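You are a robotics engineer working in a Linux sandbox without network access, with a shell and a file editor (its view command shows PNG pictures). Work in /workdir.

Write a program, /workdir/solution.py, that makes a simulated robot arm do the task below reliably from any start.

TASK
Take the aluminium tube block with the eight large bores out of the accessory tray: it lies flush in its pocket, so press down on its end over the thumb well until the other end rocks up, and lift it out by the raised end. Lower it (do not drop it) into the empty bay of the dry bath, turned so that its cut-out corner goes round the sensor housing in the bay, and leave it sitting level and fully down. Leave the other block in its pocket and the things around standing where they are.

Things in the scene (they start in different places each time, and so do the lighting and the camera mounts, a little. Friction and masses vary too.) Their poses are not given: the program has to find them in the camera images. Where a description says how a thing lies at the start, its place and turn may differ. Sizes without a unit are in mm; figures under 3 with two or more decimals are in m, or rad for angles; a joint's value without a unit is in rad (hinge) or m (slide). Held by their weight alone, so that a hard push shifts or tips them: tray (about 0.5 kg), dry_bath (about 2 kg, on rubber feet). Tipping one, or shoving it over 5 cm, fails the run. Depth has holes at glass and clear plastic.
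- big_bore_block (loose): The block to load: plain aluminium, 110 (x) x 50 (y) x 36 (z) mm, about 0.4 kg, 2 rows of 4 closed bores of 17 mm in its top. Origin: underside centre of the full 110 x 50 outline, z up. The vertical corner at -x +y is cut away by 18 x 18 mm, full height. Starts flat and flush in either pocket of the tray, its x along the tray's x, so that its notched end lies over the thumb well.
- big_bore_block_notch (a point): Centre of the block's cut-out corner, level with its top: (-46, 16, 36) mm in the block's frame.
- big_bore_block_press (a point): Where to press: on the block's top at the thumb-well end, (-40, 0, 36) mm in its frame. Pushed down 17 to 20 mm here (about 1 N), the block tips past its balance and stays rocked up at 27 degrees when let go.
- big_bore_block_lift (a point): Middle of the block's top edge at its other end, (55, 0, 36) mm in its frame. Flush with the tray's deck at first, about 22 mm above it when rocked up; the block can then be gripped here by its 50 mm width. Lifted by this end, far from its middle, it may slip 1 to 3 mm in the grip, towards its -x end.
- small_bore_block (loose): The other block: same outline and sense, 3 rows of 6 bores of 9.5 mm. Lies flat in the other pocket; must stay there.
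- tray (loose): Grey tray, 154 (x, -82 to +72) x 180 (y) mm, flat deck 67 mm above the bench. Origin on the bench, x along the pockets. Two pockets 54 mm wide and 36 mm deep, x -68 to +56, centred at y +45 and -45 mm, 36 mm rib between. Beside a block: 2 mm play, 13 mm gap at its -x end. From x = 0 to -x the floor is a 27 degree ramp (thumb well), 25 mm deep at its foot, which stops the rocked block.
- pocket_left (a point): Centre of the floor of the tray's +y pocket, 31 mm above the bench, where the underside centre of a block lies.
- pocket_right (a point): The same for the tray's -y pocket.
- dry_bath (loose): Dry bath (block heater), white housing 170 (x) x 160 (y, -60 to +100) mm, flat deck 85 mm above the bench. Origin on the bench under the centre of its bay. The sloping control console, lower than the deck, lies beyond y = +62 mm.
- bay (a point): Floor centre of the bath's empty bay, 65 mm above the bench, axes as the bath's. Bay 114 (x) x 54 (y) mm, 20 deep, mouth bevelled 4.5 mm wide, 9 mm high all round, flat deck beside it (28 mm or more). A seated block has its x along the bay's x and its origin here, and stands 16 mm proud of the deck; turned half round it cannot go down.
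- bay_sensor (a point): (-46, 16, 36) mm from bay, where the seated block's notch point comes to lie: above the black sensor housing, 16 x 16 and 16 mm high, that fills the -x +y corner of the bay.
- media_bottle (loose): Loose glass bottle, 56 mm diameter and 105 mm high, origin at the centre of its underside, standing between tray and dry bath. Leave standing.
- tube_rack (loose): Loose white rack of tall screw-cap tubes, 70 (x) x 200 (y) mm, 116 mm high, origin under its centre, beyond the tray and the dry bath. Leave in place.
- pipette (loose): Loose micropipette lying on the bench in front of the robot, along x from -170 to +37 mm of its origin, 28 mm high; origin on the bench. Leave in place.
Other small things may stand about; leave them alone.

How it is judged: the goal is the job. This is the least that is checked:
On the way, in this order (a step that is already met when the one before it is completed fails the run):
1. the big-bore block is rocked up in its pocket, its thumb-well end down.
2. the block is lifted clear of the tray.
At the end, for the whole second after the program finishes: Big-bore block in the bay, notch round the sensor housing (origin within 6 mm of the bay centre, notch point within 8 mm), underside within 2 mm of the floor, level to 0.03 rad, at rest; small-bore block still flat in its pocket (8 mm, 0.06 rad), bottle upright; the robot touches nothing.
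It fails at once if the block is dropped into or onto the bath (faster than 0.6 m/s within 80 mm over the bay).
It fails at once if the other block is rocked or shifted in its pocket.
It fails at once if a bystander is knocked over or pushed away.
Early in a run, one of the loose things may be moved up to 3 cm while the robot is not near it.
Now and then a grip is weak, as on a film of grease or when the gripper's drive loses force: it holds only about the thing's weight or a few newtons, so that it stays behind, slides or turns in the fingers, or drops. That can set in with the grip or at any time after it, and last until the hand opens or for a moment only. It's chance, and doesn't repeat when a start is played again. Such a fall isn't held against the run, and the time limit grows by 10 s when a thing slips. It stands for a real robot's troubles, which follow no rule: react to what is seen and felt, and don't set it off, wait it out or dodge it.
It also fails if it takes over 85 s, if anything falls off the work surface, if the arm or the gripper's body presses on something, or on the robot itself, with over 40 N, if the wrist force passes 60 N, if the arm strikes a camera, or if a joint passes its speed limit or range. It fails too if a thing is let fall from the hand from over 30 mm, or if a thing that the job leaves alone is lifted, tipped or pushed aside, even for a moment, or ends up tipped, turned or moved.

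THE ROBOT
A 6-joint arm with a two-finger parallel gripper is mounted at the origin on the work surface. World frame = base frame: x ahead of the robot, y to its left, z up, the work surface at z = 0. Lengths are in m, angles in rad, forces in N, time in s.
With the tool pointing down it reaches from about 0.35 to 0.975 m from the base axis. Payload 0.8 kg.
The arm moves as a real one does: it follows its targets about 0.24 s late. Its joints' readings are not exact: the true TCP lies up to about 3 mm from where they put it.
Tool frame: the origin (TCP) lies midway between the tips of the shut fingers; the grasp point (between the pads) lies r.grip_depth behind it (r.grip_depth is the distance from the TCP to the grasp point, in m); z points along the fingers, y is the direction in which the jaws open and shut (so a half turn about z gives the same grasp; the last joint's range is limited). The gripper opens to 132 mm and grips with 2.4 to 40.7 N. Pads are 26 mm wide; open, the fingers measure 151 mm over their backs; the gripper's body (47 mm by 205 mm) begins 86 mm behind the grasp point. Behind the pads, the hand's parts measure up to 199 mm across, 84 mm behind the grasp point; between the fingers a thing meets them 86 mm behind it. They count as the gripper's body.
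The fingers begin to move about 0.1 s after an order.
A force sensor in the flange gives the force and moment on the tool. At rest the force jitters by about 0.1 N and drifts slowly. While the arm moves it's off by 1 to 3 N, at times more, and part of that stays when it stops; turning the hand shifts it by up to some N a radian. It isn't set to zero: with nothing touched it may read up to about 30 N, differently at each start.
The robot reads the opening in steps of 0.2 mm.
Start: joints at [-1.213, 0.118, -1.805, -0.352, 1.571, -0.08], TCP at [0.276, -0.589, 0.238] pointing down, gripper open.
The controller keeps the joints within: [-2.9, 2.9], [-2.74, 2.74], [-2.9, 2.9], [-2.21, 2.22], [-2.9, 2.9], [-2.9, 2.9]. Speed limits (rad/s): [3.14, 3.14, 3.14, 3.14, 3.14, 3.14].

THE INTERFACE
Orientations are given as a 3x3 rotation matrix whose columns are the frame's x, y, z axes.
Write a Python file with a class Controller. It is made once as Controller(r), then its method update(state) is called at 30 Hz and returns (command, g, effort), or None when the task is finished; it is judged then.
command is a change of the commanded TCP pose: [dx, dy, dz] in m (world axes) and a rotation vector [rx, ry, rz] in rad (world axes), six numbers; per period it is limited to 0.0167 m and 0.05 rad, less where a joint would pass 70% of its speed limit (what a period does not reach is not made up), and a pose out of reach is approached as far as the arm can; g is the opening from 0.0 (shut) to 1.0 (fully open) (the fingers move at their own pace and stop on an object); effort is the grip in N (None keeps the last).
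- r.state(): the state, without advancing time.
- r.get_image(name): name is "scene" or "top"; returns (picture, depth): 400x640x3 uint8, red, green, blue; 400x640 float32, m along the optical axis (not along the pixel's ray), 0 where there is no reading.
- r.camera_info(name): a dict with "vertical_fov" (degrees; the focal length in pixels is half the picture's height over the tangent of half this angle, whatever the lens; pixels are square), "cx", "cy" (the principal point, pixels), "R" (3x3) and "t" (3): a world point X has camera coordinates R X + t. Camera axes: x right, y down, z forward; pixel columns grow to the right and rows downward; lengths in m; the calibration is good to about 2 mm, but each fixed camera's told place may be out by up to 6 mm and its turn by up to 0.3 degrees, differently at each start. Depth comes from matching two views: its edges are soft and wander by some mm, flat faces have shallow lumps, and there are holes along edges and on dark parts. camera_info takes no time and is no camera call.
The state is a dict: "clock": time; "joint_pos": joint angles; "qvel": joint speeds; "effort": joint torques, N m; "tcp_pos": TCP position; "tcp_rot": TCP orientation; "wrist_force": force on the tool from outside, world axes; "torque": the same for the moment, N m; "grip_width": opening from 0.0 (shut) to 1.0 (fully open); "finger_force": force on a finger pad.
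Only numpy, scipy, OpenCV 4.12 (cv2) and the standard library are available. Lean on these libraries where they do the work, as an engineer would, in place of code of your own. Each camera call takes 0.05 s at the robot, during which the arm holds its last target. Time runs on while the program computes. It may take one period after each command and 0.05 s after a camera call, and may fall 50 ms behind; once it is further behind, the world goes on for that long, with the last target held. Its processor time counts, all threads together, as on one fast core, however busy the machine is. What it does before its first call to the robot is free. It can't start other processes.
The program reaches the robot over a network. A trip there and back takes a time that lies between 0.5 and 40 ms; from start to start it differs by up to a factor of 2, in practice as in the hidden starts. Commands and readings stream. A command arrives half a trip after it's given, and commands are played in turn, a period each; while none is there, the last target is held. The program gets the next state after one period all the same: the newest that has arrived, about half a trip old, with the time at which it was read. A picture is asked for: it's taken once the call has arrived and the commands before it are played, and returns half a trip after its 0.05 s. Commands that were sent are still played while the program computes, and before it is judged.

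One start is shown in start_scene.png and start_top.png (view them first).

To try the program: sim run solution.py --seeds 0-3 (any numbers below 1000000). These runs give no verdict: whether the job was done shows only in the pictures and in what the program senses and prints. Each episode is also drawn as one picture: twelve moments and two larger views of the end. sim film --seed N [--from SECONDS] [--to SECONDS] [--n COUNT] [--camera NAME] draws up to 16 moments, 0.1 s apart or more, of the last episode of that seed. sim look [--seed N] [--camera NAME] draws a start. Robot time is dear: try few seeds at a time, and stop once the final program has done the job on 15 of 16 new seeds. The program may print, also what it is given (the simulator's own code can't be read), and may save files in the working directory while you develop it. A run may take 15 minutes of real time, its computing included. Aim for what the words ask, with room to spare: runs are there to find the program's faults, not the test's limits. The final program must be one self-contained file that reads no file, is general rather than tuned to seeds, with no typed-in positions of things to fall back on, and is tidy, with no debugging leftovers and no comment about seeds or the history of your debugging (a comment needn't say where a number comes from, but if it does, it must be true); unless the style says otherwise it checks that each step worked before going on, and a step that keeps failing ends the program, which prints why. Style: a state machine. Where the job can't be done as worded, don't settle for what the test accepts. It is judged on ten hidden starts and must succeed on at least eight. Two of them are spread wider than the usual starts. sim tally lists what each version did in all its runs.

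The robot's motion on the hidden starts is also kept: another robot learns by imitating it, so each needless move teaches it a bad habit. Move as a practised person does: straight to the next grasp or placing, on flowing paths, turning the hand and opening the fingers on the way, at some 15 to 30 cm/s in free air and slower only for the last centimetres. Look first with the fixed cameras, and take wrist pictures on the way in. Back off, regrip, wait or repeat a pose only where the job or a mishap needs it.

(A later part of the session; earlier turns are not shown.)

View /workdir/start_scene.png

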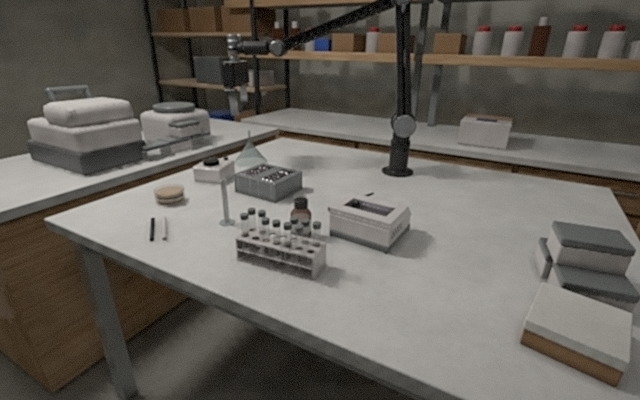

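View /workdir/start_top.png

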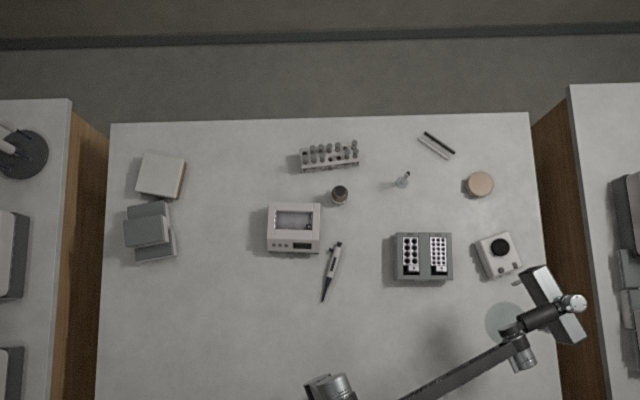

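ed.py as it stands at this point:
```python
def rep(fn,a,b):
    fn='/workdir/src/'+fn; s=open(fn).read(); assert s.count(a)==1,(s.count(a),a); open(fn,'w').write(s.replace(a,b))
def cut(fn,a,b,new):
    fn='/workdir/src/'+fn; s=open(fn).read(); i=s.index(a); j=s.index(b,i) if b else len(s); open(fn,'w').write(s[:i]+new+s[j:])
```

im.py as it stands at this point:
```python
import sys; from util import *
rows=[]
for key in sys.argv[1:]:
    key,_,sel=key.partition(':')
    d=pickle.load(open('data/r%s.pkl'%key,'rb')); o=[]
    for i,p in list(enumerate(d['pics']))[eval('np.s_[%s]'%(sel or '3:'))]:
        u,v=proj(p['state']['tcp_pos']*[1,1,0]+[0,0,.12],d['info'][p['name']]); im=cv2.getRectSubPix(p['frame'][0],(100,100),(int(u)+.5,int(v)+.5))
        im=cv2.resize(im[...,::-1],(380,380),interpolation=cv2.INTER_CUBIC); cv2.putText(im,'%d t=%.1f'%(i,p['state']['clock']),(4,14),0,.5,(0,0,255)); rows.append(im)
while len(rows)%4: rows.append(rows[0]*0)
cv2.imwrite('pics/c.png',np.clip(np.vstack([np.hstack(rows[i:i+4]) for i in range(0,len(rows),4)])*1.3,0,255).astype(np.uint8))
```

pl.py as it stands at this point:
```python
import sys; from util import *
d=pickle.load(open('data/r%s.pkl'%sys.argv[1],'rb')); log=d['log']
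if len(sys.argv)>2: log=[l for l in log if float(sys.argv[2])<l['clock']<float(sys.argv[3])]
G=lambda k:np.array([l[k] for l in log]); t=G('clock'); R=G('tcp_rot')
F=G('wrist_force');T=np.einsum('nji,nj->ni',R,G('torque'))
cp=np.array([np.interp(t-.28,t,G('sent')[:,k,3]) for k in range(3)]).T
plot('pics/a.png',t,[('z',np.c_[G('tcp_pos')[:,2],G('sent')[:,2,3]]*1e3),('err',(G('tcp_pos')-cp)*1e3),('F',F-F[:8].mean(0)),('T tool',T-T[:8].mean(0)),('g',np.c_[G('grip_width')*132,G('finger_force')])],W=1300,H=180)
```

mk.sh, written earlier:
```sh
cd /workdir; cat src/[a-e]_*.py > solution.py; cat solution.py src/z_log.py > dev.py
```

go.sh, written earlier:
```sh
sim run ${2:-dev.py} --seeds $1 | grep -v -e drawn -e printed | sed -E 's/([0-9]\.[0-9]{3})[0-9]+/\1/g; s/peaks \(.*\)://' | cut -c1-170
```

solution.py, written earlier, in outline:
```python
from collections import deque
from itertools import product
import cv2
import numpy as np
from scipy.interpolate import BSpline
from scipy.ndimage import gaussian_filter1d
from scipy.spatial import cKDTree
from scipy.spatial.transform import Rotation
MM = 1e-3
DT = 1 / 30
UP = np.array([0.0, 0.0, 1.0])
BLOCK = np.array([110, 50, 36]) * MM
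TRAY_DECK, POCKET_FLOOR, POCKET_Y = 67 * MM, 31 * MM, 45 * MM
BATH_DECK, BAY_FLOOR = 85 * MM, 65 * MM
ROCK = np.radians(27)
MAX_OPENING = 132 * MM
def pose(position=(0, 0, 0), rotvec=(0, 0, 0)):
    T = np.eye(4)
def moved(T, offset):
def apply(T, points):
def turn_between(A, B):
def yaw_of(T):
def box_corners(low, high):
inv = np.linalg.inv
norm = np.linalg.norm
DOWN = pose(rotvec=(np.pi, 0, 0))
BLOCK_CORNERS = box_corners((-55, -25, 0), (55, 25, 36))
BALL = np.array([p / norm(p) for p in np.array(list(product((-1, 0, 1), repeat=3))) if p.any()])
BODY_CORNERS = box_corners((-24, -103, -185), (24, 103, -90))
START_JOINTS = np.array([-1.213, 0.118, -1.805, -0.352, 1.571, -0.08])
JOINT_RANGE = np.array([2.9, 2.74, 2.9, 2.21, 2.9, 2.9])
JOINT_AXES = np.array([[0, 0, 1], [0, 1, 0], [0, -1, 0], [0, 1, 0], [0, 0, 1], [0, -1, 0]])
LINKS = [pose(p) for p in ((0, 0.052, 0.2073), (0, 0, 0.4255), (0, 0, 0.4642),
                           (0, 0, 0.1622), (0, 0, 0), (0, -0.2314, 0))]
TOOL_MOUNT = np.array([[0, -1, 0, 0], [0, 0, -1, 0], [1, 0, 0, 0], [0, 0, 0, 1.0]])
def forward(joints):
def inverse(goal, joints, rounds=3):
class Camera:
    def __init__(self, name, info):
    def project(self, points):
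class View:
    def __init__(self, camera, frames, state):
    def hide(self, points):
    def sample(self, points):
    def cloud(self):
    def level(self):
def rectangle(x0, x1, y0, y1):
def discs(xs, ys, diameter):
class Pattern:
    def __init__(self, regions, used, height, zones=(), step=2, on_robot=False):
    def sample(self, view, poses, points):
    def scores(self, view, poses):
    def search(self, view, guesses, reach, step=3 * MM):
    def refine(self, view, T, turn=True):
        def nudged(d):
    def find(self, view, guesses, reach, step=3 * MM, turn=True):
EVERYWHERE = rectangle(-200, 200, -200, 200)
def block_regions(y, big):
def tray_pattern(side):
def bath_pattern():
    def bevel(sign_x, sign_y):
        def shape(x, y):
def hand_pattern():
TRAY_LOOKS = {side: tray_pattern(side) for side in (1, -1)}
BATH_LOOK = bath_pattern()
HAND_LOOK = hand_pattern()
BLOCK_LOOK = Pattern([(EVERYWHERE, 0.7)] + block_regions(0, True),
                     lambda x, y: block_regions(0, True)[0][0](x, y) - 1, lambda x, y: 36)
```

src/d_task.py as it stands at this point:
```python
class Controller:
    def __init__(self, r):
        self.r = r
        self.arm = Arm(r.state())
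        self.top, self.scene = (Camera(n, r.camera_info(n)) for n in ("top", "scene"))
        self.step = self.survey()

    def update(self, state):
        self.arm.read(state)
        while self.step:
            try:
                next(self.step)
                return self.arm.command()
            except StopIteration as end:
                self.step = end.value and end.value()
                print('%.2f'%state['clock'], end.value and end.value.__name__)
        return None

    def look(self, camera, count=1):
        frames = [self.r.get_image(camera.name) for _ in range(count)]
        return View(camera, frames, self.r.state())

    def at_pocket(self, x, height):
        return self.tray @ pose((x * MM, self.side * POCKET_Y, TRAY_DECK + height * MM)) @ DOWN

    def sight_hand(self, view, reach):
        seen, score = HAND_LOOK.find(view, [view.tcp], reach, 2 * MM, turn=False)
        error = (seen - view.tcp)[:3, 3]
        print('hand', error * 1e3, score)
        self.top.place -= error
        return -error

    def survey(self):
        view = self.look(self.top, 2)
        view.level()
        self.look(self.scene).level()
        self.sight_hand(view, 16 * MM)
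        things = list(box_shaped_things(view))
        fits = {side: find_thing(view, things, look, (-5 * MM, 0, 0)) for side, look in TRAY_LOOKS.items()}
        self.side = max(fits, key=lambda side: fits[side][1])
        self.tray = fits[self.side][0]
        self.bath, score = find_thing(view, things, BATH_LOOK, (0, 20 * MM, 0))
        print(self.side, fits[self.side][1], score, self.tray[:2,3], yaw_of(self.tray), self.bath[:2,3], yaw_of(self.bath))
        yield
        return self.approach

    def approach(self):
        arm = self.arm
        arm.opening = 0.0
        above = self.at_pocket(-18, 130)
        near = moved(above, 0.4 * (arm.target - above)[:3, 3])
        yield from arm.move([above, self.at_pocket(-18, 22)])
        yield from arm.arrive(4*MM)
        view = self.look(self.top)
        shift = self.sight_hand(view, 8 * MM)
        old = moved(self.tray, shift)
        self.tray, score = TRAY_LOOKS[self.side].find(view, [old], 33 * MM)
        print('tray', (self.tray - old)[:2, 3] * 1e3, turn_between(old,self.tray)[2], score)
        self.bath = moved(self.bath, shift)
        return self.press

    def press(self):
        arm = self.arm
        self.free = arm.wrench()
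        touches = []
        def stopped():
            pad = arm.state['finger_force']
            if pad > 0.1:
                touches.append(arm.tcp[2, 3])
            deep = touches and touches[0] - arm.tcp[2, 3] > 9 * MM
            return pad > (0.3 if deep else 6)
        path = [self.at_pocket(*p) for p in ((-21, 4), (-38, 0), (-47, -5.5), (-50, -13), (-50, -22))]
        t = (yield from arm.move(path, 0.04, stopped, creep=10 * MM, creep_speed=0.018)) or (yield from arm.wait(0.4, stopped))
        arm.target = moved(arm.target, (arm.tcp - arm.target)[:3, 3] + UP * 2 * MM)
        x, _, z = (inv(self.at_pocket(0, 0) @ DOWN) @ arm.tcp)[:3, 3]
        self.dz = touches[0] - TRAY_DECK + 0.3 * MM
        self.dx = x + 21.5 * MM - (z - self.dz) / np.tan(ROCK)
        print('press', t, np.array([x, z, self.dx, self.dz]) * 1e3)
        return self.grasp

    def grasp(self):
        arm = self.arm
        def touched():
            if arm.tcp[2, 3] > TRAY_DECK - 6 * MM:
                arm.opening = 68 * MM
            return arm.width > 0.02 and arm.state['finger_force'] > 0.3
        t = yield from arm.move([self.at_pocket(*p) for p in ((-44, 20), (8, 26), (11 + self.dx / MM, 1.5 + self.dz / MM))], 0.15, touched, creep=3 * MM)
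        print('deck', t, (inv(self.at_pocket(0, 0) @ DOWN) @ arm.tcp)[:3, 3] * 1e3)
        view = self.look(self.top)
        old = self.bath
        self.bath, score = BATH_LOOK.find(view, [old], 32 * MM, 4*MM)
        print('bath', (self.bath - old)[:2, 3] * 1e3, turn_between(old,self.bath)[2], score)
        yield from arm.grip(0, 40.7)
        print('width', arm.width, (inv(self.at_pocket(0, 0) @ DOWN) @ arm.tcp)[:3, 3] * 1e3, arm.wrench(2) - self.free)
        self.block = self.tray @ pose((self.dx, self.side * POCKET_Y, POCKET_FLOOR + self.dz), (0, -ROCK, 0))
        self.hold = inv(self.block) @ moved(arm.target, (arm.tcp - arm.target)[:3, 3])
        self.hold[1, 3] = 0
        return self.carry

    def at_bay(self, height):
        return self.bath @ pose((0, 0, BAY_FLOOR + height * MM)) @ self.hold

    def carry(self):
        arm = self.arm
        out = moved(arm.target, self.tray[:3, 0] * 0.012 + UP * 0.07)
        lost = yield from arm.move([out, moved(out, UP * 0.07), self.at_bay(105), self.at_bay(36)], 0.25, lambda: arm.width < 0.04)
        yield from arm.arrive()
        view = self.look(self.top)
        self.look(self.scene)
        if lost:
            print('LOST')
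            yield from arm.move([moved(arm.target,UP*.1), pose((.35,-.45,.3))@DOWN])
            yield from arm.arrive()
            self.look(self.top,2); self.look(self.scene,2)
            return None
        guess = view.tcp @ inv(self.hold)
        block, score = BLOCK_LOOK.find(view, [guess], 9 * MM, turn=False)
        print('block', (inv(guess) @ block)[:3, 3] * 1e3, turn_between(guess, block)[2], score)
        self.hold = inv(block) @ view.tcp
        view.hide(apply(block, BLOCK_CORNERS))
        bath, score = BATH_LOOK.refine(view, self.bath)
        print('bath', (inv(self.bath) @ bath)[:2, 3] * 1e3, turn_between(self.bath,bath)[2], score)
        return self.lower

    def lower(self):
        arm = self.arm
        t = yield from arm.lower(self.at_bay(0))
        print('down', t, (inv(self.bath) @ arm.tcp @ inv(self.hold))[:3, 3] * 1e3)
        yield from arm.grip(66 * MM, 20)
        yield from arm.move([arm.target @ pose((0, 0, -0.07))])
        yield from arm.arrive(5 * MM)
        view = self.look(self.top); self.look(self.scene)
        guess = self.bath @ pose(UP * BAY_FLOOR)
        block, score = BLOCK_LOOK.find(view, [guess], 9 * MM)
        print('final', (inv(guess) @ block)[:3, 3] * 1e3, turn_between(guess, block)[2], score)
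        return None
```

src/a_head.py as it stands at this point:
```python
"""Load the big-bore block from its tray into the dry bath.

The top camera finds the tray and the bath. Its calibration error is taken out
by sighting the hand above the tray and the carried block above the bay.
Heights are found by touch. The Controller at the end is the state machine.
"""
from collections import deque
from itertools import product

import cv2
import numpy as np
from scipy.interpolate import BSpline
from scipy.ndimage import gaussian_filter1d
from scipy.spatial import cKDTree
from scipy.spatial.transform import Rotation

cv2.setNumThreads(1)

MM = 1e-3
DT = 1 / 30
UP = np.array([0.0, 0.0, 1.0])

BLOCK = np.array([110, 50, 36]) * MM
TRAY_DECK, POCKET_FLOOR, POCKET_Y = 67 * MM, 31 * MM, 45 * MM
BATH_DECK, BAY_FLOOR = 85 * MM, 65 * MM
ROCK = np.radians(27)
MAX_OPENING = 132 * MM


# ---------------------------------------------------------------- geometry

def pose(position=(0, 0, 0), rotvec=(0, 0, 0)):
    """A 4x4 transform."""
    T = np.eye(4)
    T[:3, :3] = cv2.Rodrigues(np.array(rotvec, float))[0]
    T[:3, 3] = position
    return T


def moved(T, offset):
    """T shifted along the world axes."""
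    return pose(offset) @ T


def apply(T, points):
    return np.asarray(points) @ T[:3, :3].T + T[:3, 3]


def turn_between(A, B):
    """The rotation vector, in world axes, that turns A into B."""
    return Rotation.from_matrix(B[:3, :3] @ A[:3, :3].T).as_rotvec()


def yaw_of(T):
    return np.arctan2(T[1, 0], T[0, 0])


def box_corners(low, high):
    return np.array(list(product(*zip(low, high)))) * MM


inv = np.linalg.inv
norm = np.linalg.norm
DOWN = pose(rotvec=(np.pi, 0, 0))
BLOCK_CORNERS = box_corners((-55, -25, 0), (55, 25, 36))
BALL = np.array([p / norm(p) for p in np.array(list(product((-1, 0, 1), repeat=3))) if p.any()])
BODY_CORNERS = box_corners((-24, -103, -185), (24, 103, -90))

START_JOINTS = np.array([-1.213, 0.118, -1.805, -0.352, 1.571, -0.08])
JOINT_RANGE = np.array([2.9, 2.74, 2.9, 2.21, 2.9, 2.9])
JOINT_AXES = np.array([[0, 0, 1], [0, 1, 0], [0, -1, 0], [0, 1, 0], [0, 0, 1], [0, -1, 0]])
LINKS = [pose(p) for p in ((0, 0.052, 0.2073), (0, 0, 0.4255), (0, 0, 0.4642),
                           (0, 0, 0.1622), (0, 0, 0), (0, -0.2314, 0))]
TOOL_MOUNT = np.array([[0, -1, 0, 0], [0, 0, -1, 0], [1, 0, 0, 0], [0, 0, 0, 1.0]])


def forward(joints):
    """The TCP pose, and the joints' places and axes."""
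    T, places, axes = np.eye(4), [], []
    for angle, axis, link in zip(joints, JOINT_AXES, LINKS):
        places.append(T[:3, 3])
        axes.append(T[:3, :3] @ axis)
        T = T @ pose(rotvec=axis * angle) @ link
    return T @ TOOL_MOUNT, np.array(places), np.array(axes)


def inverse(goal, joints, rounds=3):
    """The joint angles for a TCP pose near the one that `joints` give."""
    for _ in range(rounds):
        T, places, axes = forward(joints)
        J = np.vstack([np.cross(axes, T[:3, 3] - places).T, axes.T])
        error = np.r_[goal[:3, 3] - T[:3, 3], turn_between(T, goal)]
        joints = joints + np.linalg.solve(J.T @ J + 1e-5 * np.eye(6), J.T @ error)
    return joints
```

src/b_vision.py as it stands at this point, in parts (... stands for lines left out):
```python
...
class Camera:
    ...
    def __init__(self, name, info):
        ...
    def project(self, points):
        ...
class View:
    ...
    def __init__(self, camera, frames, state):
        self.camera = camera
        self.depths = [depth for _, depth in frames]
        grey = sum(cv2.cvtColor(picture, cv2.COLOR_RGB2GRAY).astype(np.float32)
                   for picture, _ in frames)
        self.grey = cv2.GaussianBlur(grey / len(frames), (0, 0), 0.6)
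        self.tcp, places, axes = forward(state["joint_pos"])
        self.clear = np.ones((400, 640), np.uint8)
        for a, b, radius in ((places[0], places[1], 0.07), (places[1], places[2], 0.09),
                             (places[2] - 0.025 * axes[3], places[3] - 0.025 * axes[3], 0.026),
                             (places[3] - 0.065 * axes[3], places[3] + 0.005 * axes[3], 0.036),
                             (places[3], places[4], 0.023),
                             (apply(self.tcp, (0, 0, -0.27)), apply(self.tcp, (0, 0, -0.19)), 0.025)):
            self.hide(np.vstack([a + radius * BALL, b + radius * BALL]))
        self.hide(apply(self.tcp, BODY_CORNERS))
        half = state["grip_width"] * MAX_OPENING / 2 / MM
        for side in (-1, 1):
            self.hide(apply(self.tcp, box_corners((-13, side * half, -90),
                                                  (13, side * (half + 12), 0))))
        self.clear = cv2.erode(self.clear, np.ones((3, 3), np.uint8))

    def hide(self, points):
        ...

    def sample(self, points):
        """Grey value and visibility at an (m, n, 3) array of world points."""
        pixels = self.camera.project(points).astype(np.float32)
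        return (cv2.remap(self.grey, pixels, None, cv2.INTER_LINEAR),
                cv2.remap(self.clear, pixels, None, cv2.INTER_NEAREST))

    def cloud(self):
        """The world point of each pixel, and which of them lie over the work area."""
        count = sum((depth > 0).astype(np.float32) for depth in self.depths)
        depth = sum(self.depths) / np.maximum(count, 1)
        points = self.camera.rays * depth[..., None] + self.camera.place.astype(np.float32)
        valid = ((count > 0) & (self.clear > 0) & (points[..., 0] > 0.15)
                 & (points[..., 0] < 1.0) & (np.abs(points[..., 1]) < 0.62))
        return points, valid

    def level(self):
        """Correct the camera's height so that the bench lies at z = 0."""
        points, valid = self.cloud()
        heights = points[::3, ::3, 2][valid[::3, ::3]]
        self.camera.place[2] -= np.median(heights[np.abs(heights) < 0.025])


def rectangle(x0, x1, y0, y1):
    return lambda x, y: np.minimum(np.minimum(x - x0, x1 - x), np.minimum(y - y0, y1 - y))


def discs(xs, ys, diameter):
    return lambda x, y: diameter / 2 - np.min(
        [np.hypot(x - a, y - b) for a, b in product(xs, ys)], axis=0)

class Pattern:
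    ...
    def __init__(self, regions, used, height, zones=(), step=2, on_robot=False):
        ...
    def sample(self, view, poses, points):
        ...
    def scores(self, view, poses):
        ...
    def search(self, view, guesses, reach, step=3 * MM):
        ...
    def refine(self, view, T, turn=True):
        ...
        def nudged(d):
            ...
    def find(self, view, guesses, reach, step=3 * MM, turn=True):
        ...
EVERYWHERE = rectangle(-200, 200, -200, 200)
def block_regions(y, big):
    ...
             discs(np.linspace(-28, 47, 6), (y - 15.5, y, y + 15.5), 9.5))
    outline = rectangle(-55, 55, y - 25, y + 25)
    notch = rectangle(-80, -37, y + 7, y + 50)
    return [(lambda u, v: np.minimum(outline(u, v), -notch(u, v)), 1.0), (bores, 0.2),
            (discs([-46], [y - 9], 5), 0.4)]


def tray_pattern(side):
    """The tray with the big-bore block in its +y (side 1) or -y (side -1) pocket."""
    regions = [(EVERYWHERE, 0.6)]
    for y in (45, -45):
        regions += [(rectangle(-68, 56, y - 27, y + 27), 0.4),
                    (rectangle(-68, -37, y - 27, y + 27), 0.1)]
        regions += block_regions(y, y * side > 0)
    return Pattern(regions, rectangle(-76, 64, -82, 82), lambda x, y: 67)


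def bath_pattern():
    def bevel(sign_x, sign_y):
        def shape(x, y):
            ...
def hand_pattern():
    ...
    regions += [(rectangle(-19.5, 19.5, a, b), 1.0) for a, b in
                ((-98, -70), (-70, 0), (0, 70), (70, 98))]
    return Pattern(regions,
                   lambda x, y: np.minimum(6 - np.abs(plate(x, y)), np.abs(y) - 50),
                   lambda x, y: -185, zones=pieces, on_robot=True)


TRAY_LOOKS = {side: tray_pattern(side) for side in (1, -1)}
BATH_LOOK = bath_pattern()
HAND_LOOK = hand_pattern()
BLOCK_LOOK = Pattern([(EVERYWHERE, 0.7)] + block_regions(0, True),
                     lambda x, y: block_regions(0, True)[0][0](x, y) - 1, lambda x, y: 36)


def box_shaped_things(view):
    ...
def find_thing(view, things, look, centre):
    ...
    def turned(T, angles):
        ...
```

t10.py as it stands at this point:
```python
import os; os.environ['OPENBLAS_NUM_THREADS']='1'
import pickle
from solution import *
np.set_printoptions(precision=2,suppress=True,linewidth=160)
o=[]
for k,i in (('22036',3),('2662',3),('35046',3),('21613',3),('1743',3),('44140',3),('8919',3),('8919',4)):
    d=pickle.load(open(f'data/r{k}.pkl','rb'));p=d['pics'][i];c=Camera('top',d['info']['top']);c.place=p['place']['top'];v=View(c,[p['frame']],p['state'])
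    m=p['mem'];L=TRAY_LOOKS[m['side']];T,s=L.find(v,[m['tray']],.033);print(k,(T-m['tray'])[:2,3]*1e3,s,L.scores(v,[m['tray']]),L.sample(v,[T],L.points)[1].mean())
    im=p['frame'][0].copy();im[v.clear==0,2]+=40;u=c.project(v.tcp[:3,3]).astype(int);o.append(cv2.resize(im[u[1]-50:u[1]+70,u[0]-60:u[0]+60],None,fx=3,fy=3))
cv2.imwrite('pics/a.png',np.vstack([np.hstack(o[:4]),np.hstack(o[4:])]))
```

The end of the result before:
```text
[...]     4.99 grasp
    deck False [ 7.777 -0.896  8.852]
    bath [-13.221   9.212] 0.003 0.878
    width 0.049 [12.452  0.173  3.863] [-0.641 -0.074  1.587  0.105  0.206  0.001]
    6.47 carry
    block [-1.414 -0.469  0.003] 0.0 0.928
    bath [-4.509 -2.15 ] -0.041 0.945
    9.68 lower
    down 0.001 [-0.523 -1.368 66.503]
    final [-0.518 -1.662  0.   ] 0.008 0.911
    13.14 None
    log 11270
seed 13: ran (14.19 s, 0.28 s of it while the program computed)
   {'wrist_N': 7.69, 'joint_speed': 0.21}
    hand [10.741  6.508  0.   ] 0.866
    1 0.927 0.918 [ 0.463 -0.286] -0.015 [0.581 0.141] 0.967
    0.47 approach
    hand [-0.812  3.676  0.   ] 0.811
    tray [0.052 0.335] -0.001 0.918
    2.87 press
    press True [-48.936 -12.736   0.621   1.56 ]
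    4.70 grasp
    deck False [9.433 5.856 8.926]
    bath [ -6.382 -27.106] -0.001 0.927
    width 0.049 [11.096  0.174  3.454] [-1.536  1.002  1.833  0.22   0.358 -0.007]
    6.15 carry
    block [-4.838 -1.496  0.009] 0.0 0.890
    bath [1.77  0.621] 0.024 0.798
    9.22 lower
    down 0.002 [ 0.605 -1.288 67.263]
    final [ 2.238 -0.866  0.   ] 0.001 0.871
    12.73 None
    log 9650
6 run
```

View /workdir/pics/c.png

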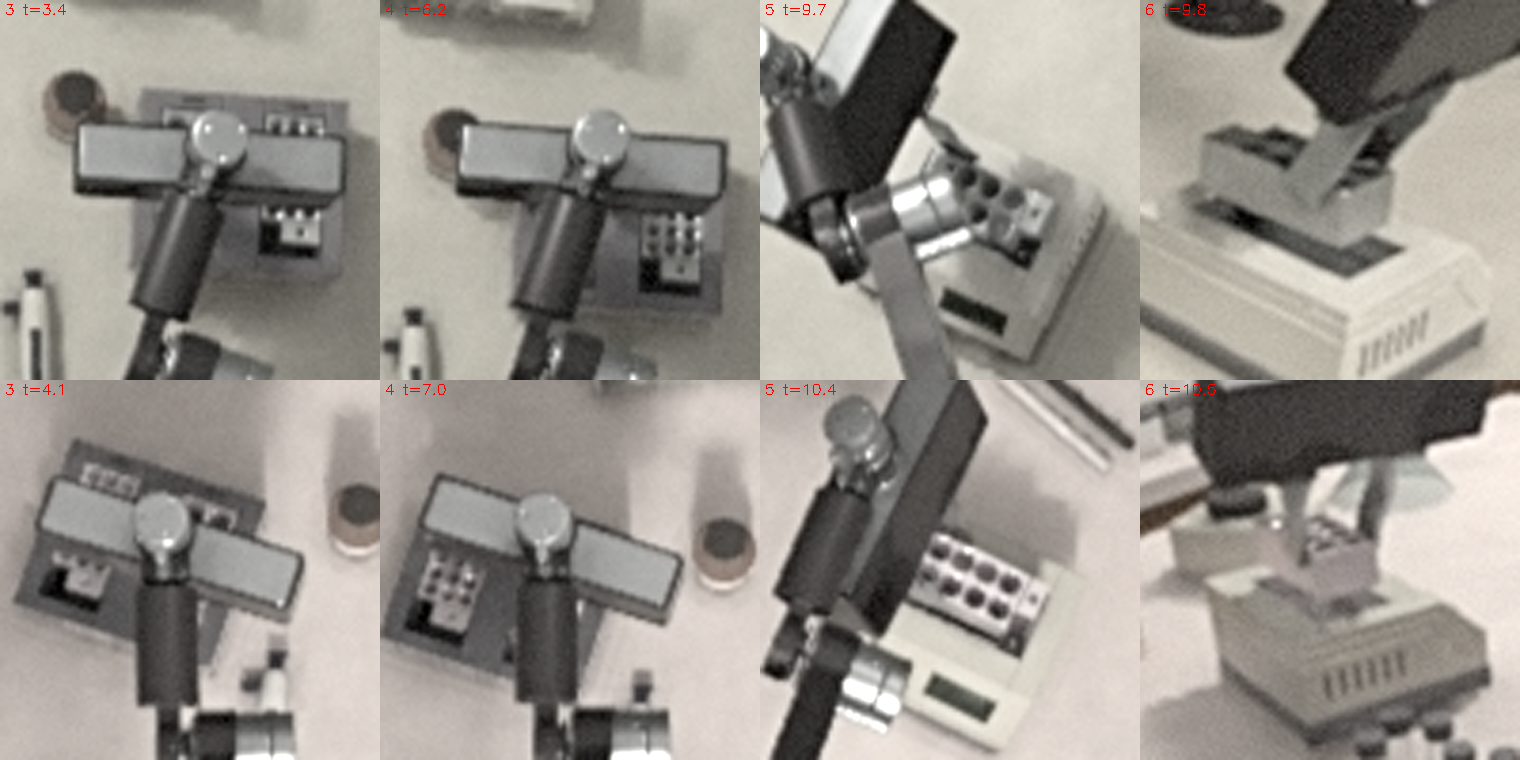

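```bash
cd /workdir; python3 - <<'E'
from ed import *
f='d_task.py'
rep(f,"deep = touches and touches[0] - arm.tcp[2, 3] > 9 * MM","deep = arm.tcp[2, 3] < TRAY_DECK - 8 * MM")
rep(f,"self.dz = touches[0] - TRAY_DECK + 0.3 * MM","self.dz = touches[0] - TRAY_DECK + 0.3 * MM\n        if abs(self.dz) > 4 * MM: self.dz = z - (x + 20.5 * MM) * np.tan(ROCK)")
rep(f,"        if lost:","        if lost or arm.width < .04:")
rep(f,"        self.hold = inv(block) @ view.tcp\n","        self.hold = inv(block) @ view.tcp\n        if score < .7:\n            self.look(self.top,2); self.look(self.scene,2); return None\n")
E
cat > src/z_weak.py <<'E'
import json as _js
_B2 = Controller
class Controller(_B2):
    def __init__(s, r):
        super().__init__(r)
        s._w = _js.load(open('weak.json')).get('%d' % abs(r.camera_info('top')['t'][0] * 1e6)); s._t0 = None; print('weak', s._w)
    def _tweak(s, st, out):
        if s._w:
            if s._t0 is None and s.step.__name__ == s._w[0]: s._t0 = st['clock']
            if s._t0 is not None:
                t = st['clock'] - s._t0 - s._w[1]
                if out[1] > .3: s._w = None
                elif 0 <= t < s._w[2]: return out[0], out[1], s._w[3]
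        return out
E
echo 'cat dev.py src/z_weak.py > weak.py' >> mk.sh; sh mk.sh
echo '{"2662":["carry",0,99,2.4],"35046":["carry",1.0,99,2.4],"10093":["carry",1.5,0.2,2.4]}' > weak.json; sh go.sh 3,4,9 weak.py | grep -v -e hand -e tray -e press -e deck; python3 im.py 2662:5:9 35046:5:9 10093:5:9; python3 pl.py 35046 6 14
```

View /workdir/pics/c.png

View /workdir/pics/a.png

```text
seed 3: ran (12.84 s, 0.27 s of it while the program computed)
   {'wrist_N': 8.01, 'joint_speed': 0.22}
    weak ['carry', 0, 99, 2.4]
    1 0.897 0.892 [ 0.562 -0.175] -0.040 [0.582 0.23 ] 1.153
    0.49 approach
    5.16 grasp
    bath [20.796 -7.934] -0.000 0.909
    width 0.049 [11.374  0.687  3.74 ] [-0.989  0.467  2.059  0.112  0.284  0.01 ]
    6.61 carry
    LOST
    11.18 None
    log 2662
seed 4: ran (14.59 s, 0.24 s of it while the program computed)
   {'wrist_N': 7.68, 'joint_speed': 0.46}
    weak ['carry', 1.0, 99, 2.4]
    -1 0.904 0.857 [0.569 0.149] -0.242 [ 0.612 -0.305] 1.178
    0.42 approach
    5.83 grasp
    bath [17.709 -8.966] -0.004 0.868
    width 0.049 [12.736  0.505  4.12 ] [ 0.903 -0.647  0.352  0.014 -0.08   0.011]
    7.31 carry
    LOST
    12.99 None
    log 35046
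seed 9: ran (12.12 s, 0.28 s of it while the program computed)
   {'wrist_N': 25.14, 'joint_speed': 0.45}
    weak ['carry', 1.5, 0.2, 2.4]
    -1 0.901 0.949 [ 0.601 -0.212] -0.078 [0.642 0.101] 2.067
    0.49 approach
    4.99 grasp
    bath [18.89   7.096] -0.003 0.952
    width 0.049 [13.096  1.401  3.715] [-1.129 -0.471  0.674  0.077  0.187  0.013]
    6.47 carry
    block [ -2.486 -16.367  -0.567] 0.0 -0.094
    10.34 None
    log 10093
3 run
```

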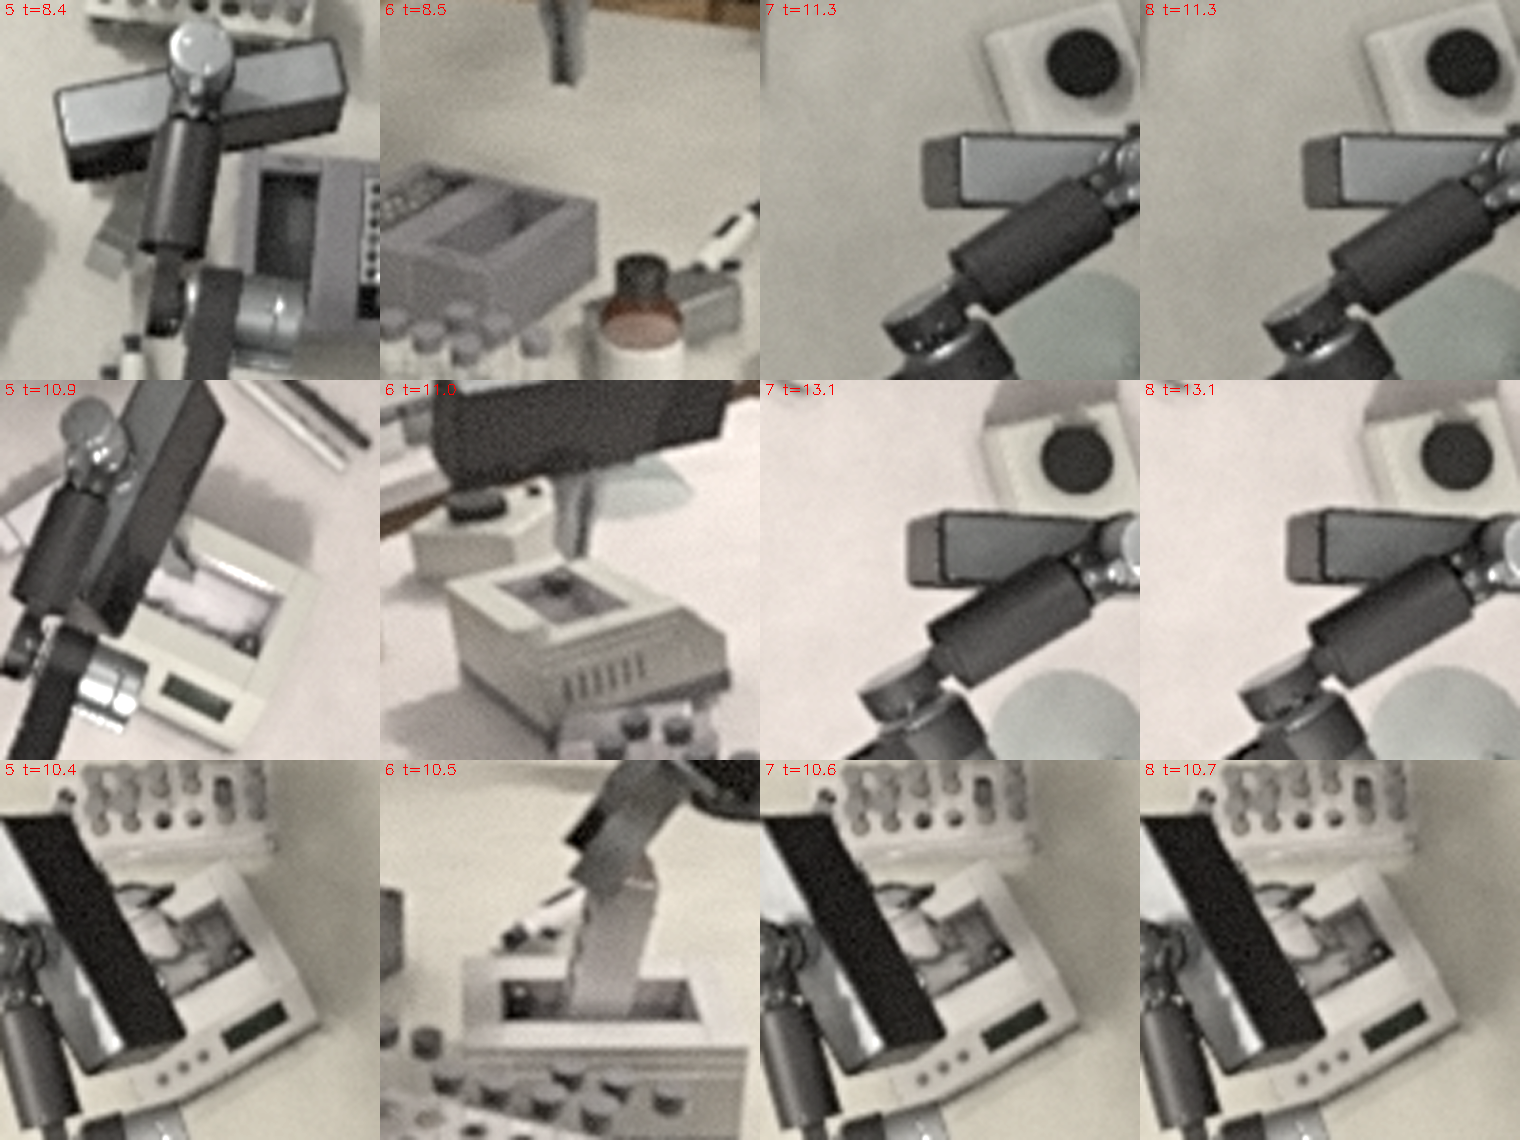

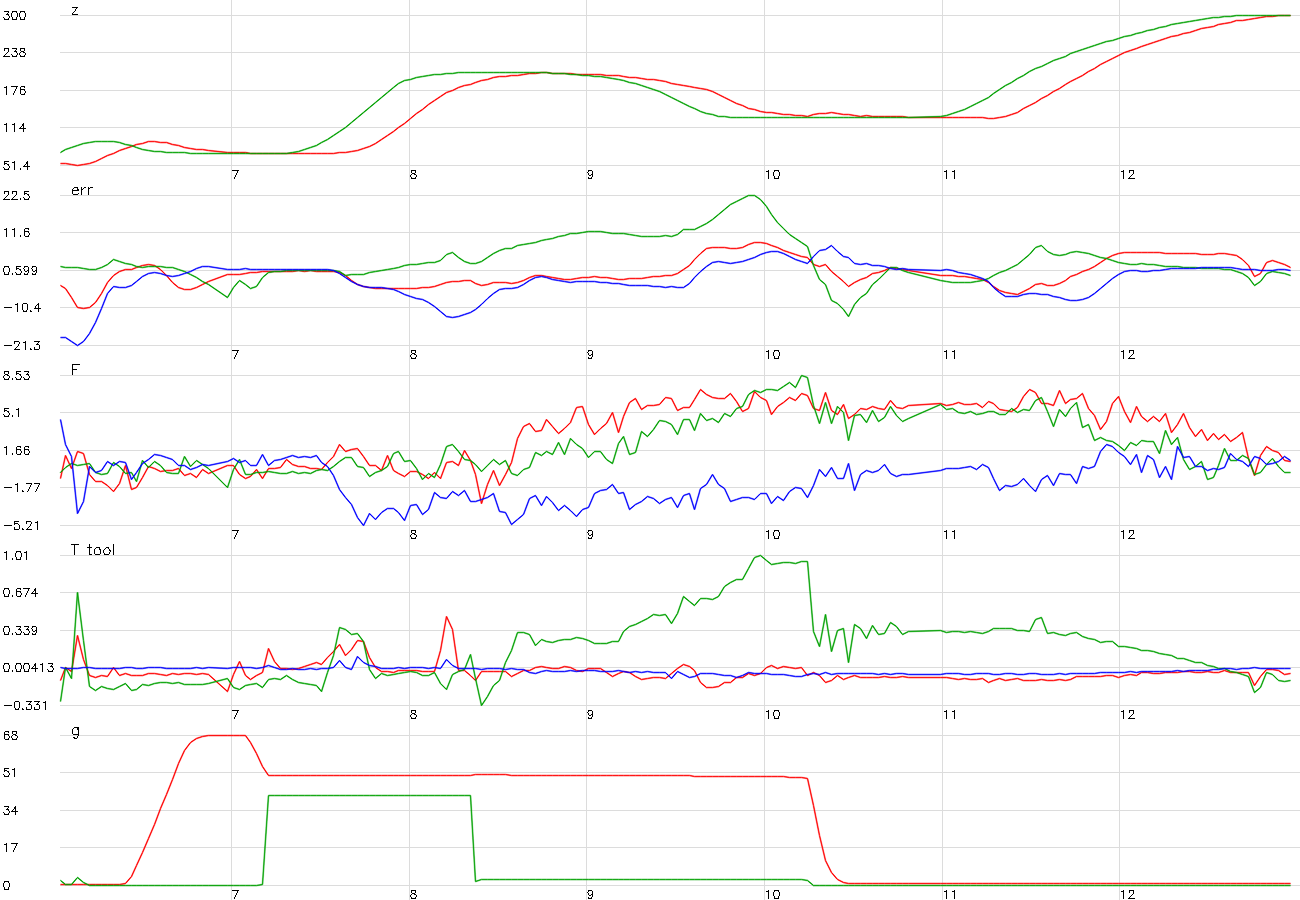

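```bash
cd /workdir; mkdir -p keep; cp data/r2662.pkl data/r35046.pkl data/r10093.pkl keep/; python3 - <<'E'
from ed import *
f='a_head.py'
rep(f,"ROCK = ","""TRAY_BOX = np.array([(-82, -90, 0), (72, 90, 67)]) * MM
BATH_BOX = np.array([(-85, -60, 0), (85, 100, 85)]) * MM
BLOCK_BOXES = np.array([[(-37, -25, 0), (55, 25, 36)], [(-55, -25, 0), (-37, 7, 36)]]) * MM
ROCK = """)
rep(f,"inv = np.linalg.inv\nnorm = np.linalg.norm\n",'''def box_distance(T, box, points):
    """The signed distance of points from a box given by its low and high corners in T."""
    out = np.abs(apply(inv(T), points) - box.mean(0)) - np.ptp(box, axis=0) / 2
    return norm(np.maximum(out, 0), axis=-1) + np.minimum(out.max(-1), 0)


def frame(y, z, position=(0, 0, 0)):
    """The pose with these y and z axes."""
    T = pose(position)
    T[:3, :3] = np.column_stack([np.cross(y, z), y, z])
    return T


HALF_TURN = pose(rotvec=(0, 0, np.pi))
BLOCK_MIDDLE = pose(UP * BLOCK[2] / 2)
''')
rep(f,"cv2.setNumThreads(1)\n","cv2.setNumThreads(1)\n")
rep(f,"from scipy.interpolate import BSpline\nfrom scipy.ndimage import gaussian_filter1d\n","from numpy.linalg import inv, norm\nfrom scipy.interpolate import BSpline\nfrom scipy.optimize import least_squares\n")
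f='b_vision.py'
rep(f,'''def tray_pattern(side):
    """The tray with the big-bore block in its +y (side 1) or -y (side -1) pocket."""''','''def tray_pattern(side, used):
    """The tray with the big-bore block in its +y (side 1) or -y (side -1) pocket."""''')
rep(f,"Pattern(regions, rectangle(-76, 64, -82, 82), lambda","Pattern(regions, used, lambda")
rep(f,"TRAY_LOOKS = {side: tray_pattern(side) for side in (1, -1)}","""TRAY_LOOKS = {side: tray_pattern(side, rectangle(-76, 64, -82, 82)) for side in (1, -1)}
OTHER_POCKET_LOOKS = {side: tray_pattern(side, rectangle(-76, 64, -37 - 45 * side, 37 - 45 * side))
                      for side in (1, -1)}""")
cut(f,"    def cloud(self)","    def level(",'''    def cloud(self):
        """The world point of each pixel, and which of them lie over the work area."""
        points = self.camera.rays * self.depth[..., None] + self.camera.place.astype(np.float32)
        valid = ((self.depth > 0) & (self.clear > 0) & (points[..., 0] > WORK_AREA[0, 0])
                 & (points[..., 0] < WORK_AREA[1, 0]) & (np.abs(points[..., 1]) < WORK_AREA[1, 1]))
        return points, valid

''')
rep('a_head.py',"MAX_OPENING = 132 * MM\n","MAX_OPENING = 132 * MM\nWORK_AREA = np.array([(0.08, -0.62), (1.0, 0.62)])\n")
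rep(f,"        self.depths = [depth for _, depth in frames]\n","""        count = sum((depth > 0).astype(np.float32) for _, depth in frames)
        self.depth = sum(depth for _, depth in frames) / np.maximum(count, 1)
""")
rep(f,"\n\ndef rectangle(",'''
    def register(self, boxes):
        """Shift the camera until its depth fits the known (pose, box) pairs."""
        def distance(points):
            return np.min([box_distance(T, box, points) for T, box in boxes], axis=0)

        points, valid = self.cloud()
        points = points[valid & (points[..., 2] > 0.025) & (points[..., 2] < 0.1)][::5]
        points = points[np.abs(distance(points)) < 0.02]
        fit = least_squares(lambda shift: distance(points + shift * MM) / MM, np.zeros(3),
                            loss="cauchy", f_scale=3, max_nfev=15)
        self.camera.place += fit.x * MM


def rectangle(''')
s=open('src/b_vision.py').read()+'''def refind(view, look, T, least):
    """The pose of a thing that may have been moved a little; None if it isn't recognised."""
    found, score = look.find(view, [T], 32 * MM, 4 * MM)
    if score < 0.75:
        guesses = [T @ pose(rotvec=UP * angle) for angle in (-0.16, -0.08, 0, 0.08, 0.16)]
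        found, score = look.find(view, guesses, 39 * MM)
    if score < least:
        return None
    unmoved = norm((found - T)[:3, 3]) < 1.5 * MM and norm(turn_between(T, found)) < 0.025
    return T if unmoved else found


class DepthPatch:
    """The depth pixels round a place, for rating poses of the block.

    Pixels that lie on the block count for a pose (only the `wanted` ones, if
    given); pixels that see through it count against it.
    """

    def __init__(self, view, centre, radius, wanted=None):
        camera = view.camera
        u, v = np.round(camera.project(centre)).astype(int)
        half = int(radius * camera.focal / norm(centre - camera.place))
        window = np.s_[max(v - half, 0):max(v + half, 0):2, max(u - half, 0):max(u + half, 0):2]
        used = (view.depth[window] > 0) & (view.clear[window] > 0)
        self.place = camera.place
        self.rays, self.depth = camera.rays[window][used], view.depth[window][used]
        self.wanted = 1 if wanted is None else wanted[window][used]

    def scores(self, poses):
        back = inv(np.asarray(poses)).astype(np.float32)
        origin = (back[:, :3, :3] @ self.place + back[:, :3, 3])
        slowness = 1 / (back[:, :3, :3] @ self.rays.T + 1e-9)
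        expected = np.float32(9)
        for box in BLOCK_BOXES:
            a, b = ((corner - origin).astype(np.float32)[..., None] * slowness for corner in box)
            enter, leave = np.minimum(a, b).max(1), np.maximum(a, b).min(1)
            expected = np.minimum(expected, np.where(enter < leave, enter, 9))
        beyond = self.depth - expected
        match = 1 / (1 + (beyond / (7 * MM)) ** 2)
        return (match * self.wanted - 0.6 * (beyond > 0) * (1 - match)).sum(1)


def swing_in_hand(views, hold):
    """How far the block has turned about the jaws' axis from where `hold` has it."""
    trials = list(product(np.radians(np.arange(-90, 91, 6)), (-5 * MM, 0, 5 * MM)))
    pads = pose((0, 0, -6 * MM))
    in_hand = np.array([pads @ pose((0, 0, slide), (0, angle, 0)) for angle, slide in trials])
    in_hand = in_hand @ inv(hold @ pads)
    scores = sum(DepthPatch(view, view.tcp[:3, 3] - 0.03 * UP, 0.09).scores(view.tcp @ in_hand)
                 for view in views)
    angles = np.abs(np.array(trials)[:, 0])
    return angles[np.argmax(scores - 8 * angles)]


def new_pixels(view, earlier, boxes, earlier_boxes):
    """The pixels that show something other than bench, tray, bath and the bystanders."""
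    def outside(view, boxes, margin):
        points, mask = view.cloud()
        mask &= (points[..., 2] > 12 * MM) & (points[..., 2] < 0.21)
        for T, box in boxes:
            mask[mask] = box_distance(T, box, points[mask]) > margin
        return points[mask], mask

    bystanders, _ = outside(earlier, earlier_boxes, 18 * MM)
    points, mask = outside(view, boxes, 8 * MM)
    mask[mask] = np.isinf(cKDTree(bystanders).query(points, distance_upper_bound=7 * MM)[0])
    return mask


def fit_box(patches, surface):
    """The (score, pose) of the block, up to half turns, under a cloud of its upper surface."""
    def scores(middles):
        poses = middles @ inv(BLOCK_MIDDLE)
        lowest = (poses[:, 2, :3] @ BLOCK_CORNERS.T).min(1) + poses[:, 2, 3]
        return sum(patch.scores(poses) for patch in patches) + 4 * np.minimum(lowest / MM, 0)

    upper = surface[surface[:, 2] >= np.percentile(surface[:, 2], 30)]
    centre = upper.mean(0)
    normal = np.linalg.svd(upper - centre, full_matrices=False)[2][2]
    slope = Rotation.align_vectors([normal * np.copysign(1, normal[2])], [UP])[0].as_rotvec()
    random = np.random.default_rng(0)
    results = []
    for tilt, (axis, turn) in product((np.zeros(3), slope),
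                                      enumerate(((0, np.pi / 2, 0), (np.pi / 2, 0, 0), (0, 0, 0)))):
        trials = np.array([pose(centre, tilt) @ pose(-UP * BLOCK[axis] / 2, UP * yaw)
                           @ pose(rotvec=turn) for yaw in np.arange(12) * np.pi / 12])
        best = trials[np.argmax(scores(trials))]
        for spread in np.geomspace(1, 0.15, 10):
            steps = random.normal(size=(40, 6)) * spread * np.repeat((7 * MM, 0.16), 3)
            order = np.argsort(scores(np.array([best @ pose(s[:3], s[3:]) for s in steps])))
            best = best @ pose(*np.split(steps[order[-5:]].mean(0), 2))
        results.append((scores(best[None])[0], best))
    return max(results, key=lambda result: result[0])


def settled(middle):
    """The pose of the block's middle, made exact if it lies flat on a known level."""
    axis = np.argmax(np.abs(middle[2, :3]))
    tilt = np.cross(middle[:3, axis] * np.sign(middle[2, axis]), UP)
    for level in (0, TRAY_DECK, BATH_DECK):
        height = level + BLOCK[axis] / 2
        if norm(tilt) < 0.14 and abs(middle[2, 3] - height) < 5 * MM:
            flat = pose(rotvec=tilt) @ middle
            flat[:3, 3] = (*middle[:2, 3], height)
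            return flat
    return middle


def find_loose_block(views, masks):
    """The block's pose, however it lies, among the new pixels; None if it isn't there."""
    points, _ = views[0].cloud()
    blobs = cv2.morphologyEx(masks[0].astype(np.uint8), cv2.MORPH_CLOSE, np.ones((3, 3), np.uint8))
    blobs = cv2.morphologyEx(blobs, cv2.MORPH_OPEN, np.ones((5, 5), np.uint8))
    count, labels = cv2.connectedComponents(blobs)
    surfaces = sorted((points[(labels == n) & masks[0]] for n in range(1, count)), key=len)
    fits = []
    for surface in surfaces[-2:]:
        if len(surface) > 50:
            patches = [DepthPatch(view, surface.mean(0) - 0.02 * UP, 0.085, mask)
                       for view, mask in zip(views, masks)]
            fits.append((*fit_box(patches, surface), patches))
    score, middle, patches = max(fits, key=lambda fit: fit[0], default=(0, None, None))
    if score < 20:
        return None

    # The bores and the notch tell the four ways in which the block fills this box apart.
    ways = []
    for turn in np.vstack([np.zeros(3), np.pi * np.eye(3)]):
        block = settled(middle) @ pose(rotvec=turn) @ inv(BLOCK_MIDDLE)
        evidence = 0.01 * sum(patch.scores([block])[0] for patch in patches)
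        for view in reversed(views):
            sight = view.camera.place - block[:3, 3]
            if block[:3, 2] @ sight > 0.45 * norm(sight):
                guesses = [block @ pose(rotvec=UP * angle) for angle in (-0.1, 0, 0.1)]
                found, match = BLOCK_LOOK.find(view, guesses, 8 * MM, 2 * MM)
                evidence += match - 0.5
                if view is views[0] and match > 0.6:
                    block = found
        ways.append((evidence, block))
    return max(ways, key=lambda way: way[0])[1]


'''
open('src/b_vision.py','w').write(s)
E
sh mk.sh; cat > t11.py <<'E'
import os; os.environ['OPENBLAS_NUM_THREADS']='1'
import pickle,time
from solution import *
np.set_printoptions(precision=2,suppress=True,linewidth=160)
o=[]
def draw(v,im,B):
    u=v.camera.project(B[:3,3]).astype(int);im=cv2.resize(im[u[1]-50:u[1]+50,u[0]-50:u[0]+50,::-1],None,fx=4,fy=4,interpolation=cv2.INTER_CUBIC)
    for z,col in((0,(255,0,0)),(36,(0,0,255))):
        P=np.array([(-55,-25,z),(55,-25,z),(55,25,z),(-37,25,z),(-37,7,z),(-55,7,z)])*MM
        cv2.polylines(im,[((v.camera.project(apply(B,P))-u+50.5)*4).astype(np.int32)],True,col)
    o.append(im)
for k in ('keep/r2662','keep/r35046','keep/r10093','data/r39050','data/r28422','data/r11270','data/r9650'):
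    d=pickle.load(open(k+'.pkl','rb'));P=d['pics'];C={n:Camera(n,d['info'][n]) for n in ('top','scene')}
    for n in C: C[n].place=P[-1]['place'][n].copy()
    V=lambda *I:View(C[P[I[0]]['name']],[P[i]['frame'] for i in I],P[I[0]]['state'])
    sh=P[-1]['place']['top']-P[3]['place']['top'];m0=P[3]['mem'];b0=[(moved(m0['tray'],sh),TRAY_BOX),(moved(m0['bath'],sh),BATH_BOX)]
    t=time.time();V(2).register(b0);print(k,'reg',(C['scene'].place-P[-1]['place']['scene'])*1e3,'%.3f'%(time.time()-t))
    t=time.time();a=swing_in_hand([V(6)],P[6]['mem']['hold']);t=time.time()-t;print('  swing',np.degrees([a,swing_in_hand([V(5)],P[6]['mem']['hold'])]),'%.3f'%t)
    if k in('keep/r2662','keep/r35046'):
        m=P[-1]['mem'];b=[(m['tray'],TRAY_BOX),(m['bath'],BATH_BOX)];vs=[V(7,8),V(9,10)];t=time.time()
        ms=[new_pixels(v,e,b,b0) for v,e in zip(vs,(V(0,1),V(2)))];B=find_loose_block(vs,ms);print(B,time.time()-t)
        draw(vs[0],P[7]['frame'][0],B);draw(vs[1],P[9]['frame'][0],B)
cv2.imwrite('pics/a.png',np.hstack(o))
E
python3 t11.py
```

View /workdir/pics/a.png

```text
keep/r2662 reg [ 0.53 -5.55  1.32] 0.039
  swing [ 0. 54.] 0.008
[[ 0.84 -0.55  0.    0.57]
 [-0.55 -0.84  0.    0.01]
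 [-0.   -0.   -1.    0.04]
 [ 0.    0.    0.    1.  ]] 0.5168399810791016
keep/r35046 reg [0.23 0.88 0.86] 0.020
  swing [72. 72.] 0.006
[[ 0.56 -0.83  0.    0.71]
 [-0.83 -0.56  0.   -0.18]
 [ 0.   -0.   -1.    0.04]
 [ 0.    0.    0.    1.  ]] 0.4890255928039551
keep/r10093 reg [ 4.33 -2.57  2.47] 0.026
  swing [90. 90.] 0.008
data/r39050 reg [-0.19  1.22  1.91] 0.026
  swing [ 0. 30.] 0.007
data/r28422 reg [ 0.62 -4.62  2.33] 0.025
  swing [ 6. 18.] 0.007
data/r11270 reg [5.82 1.98 2.23] 0.025
  swing [ 6. 12.] 0.007
data/r9650 reg [ 5.99 -4.08  1.82] 0.024
  swing [ 6. 12.] 0.008
```

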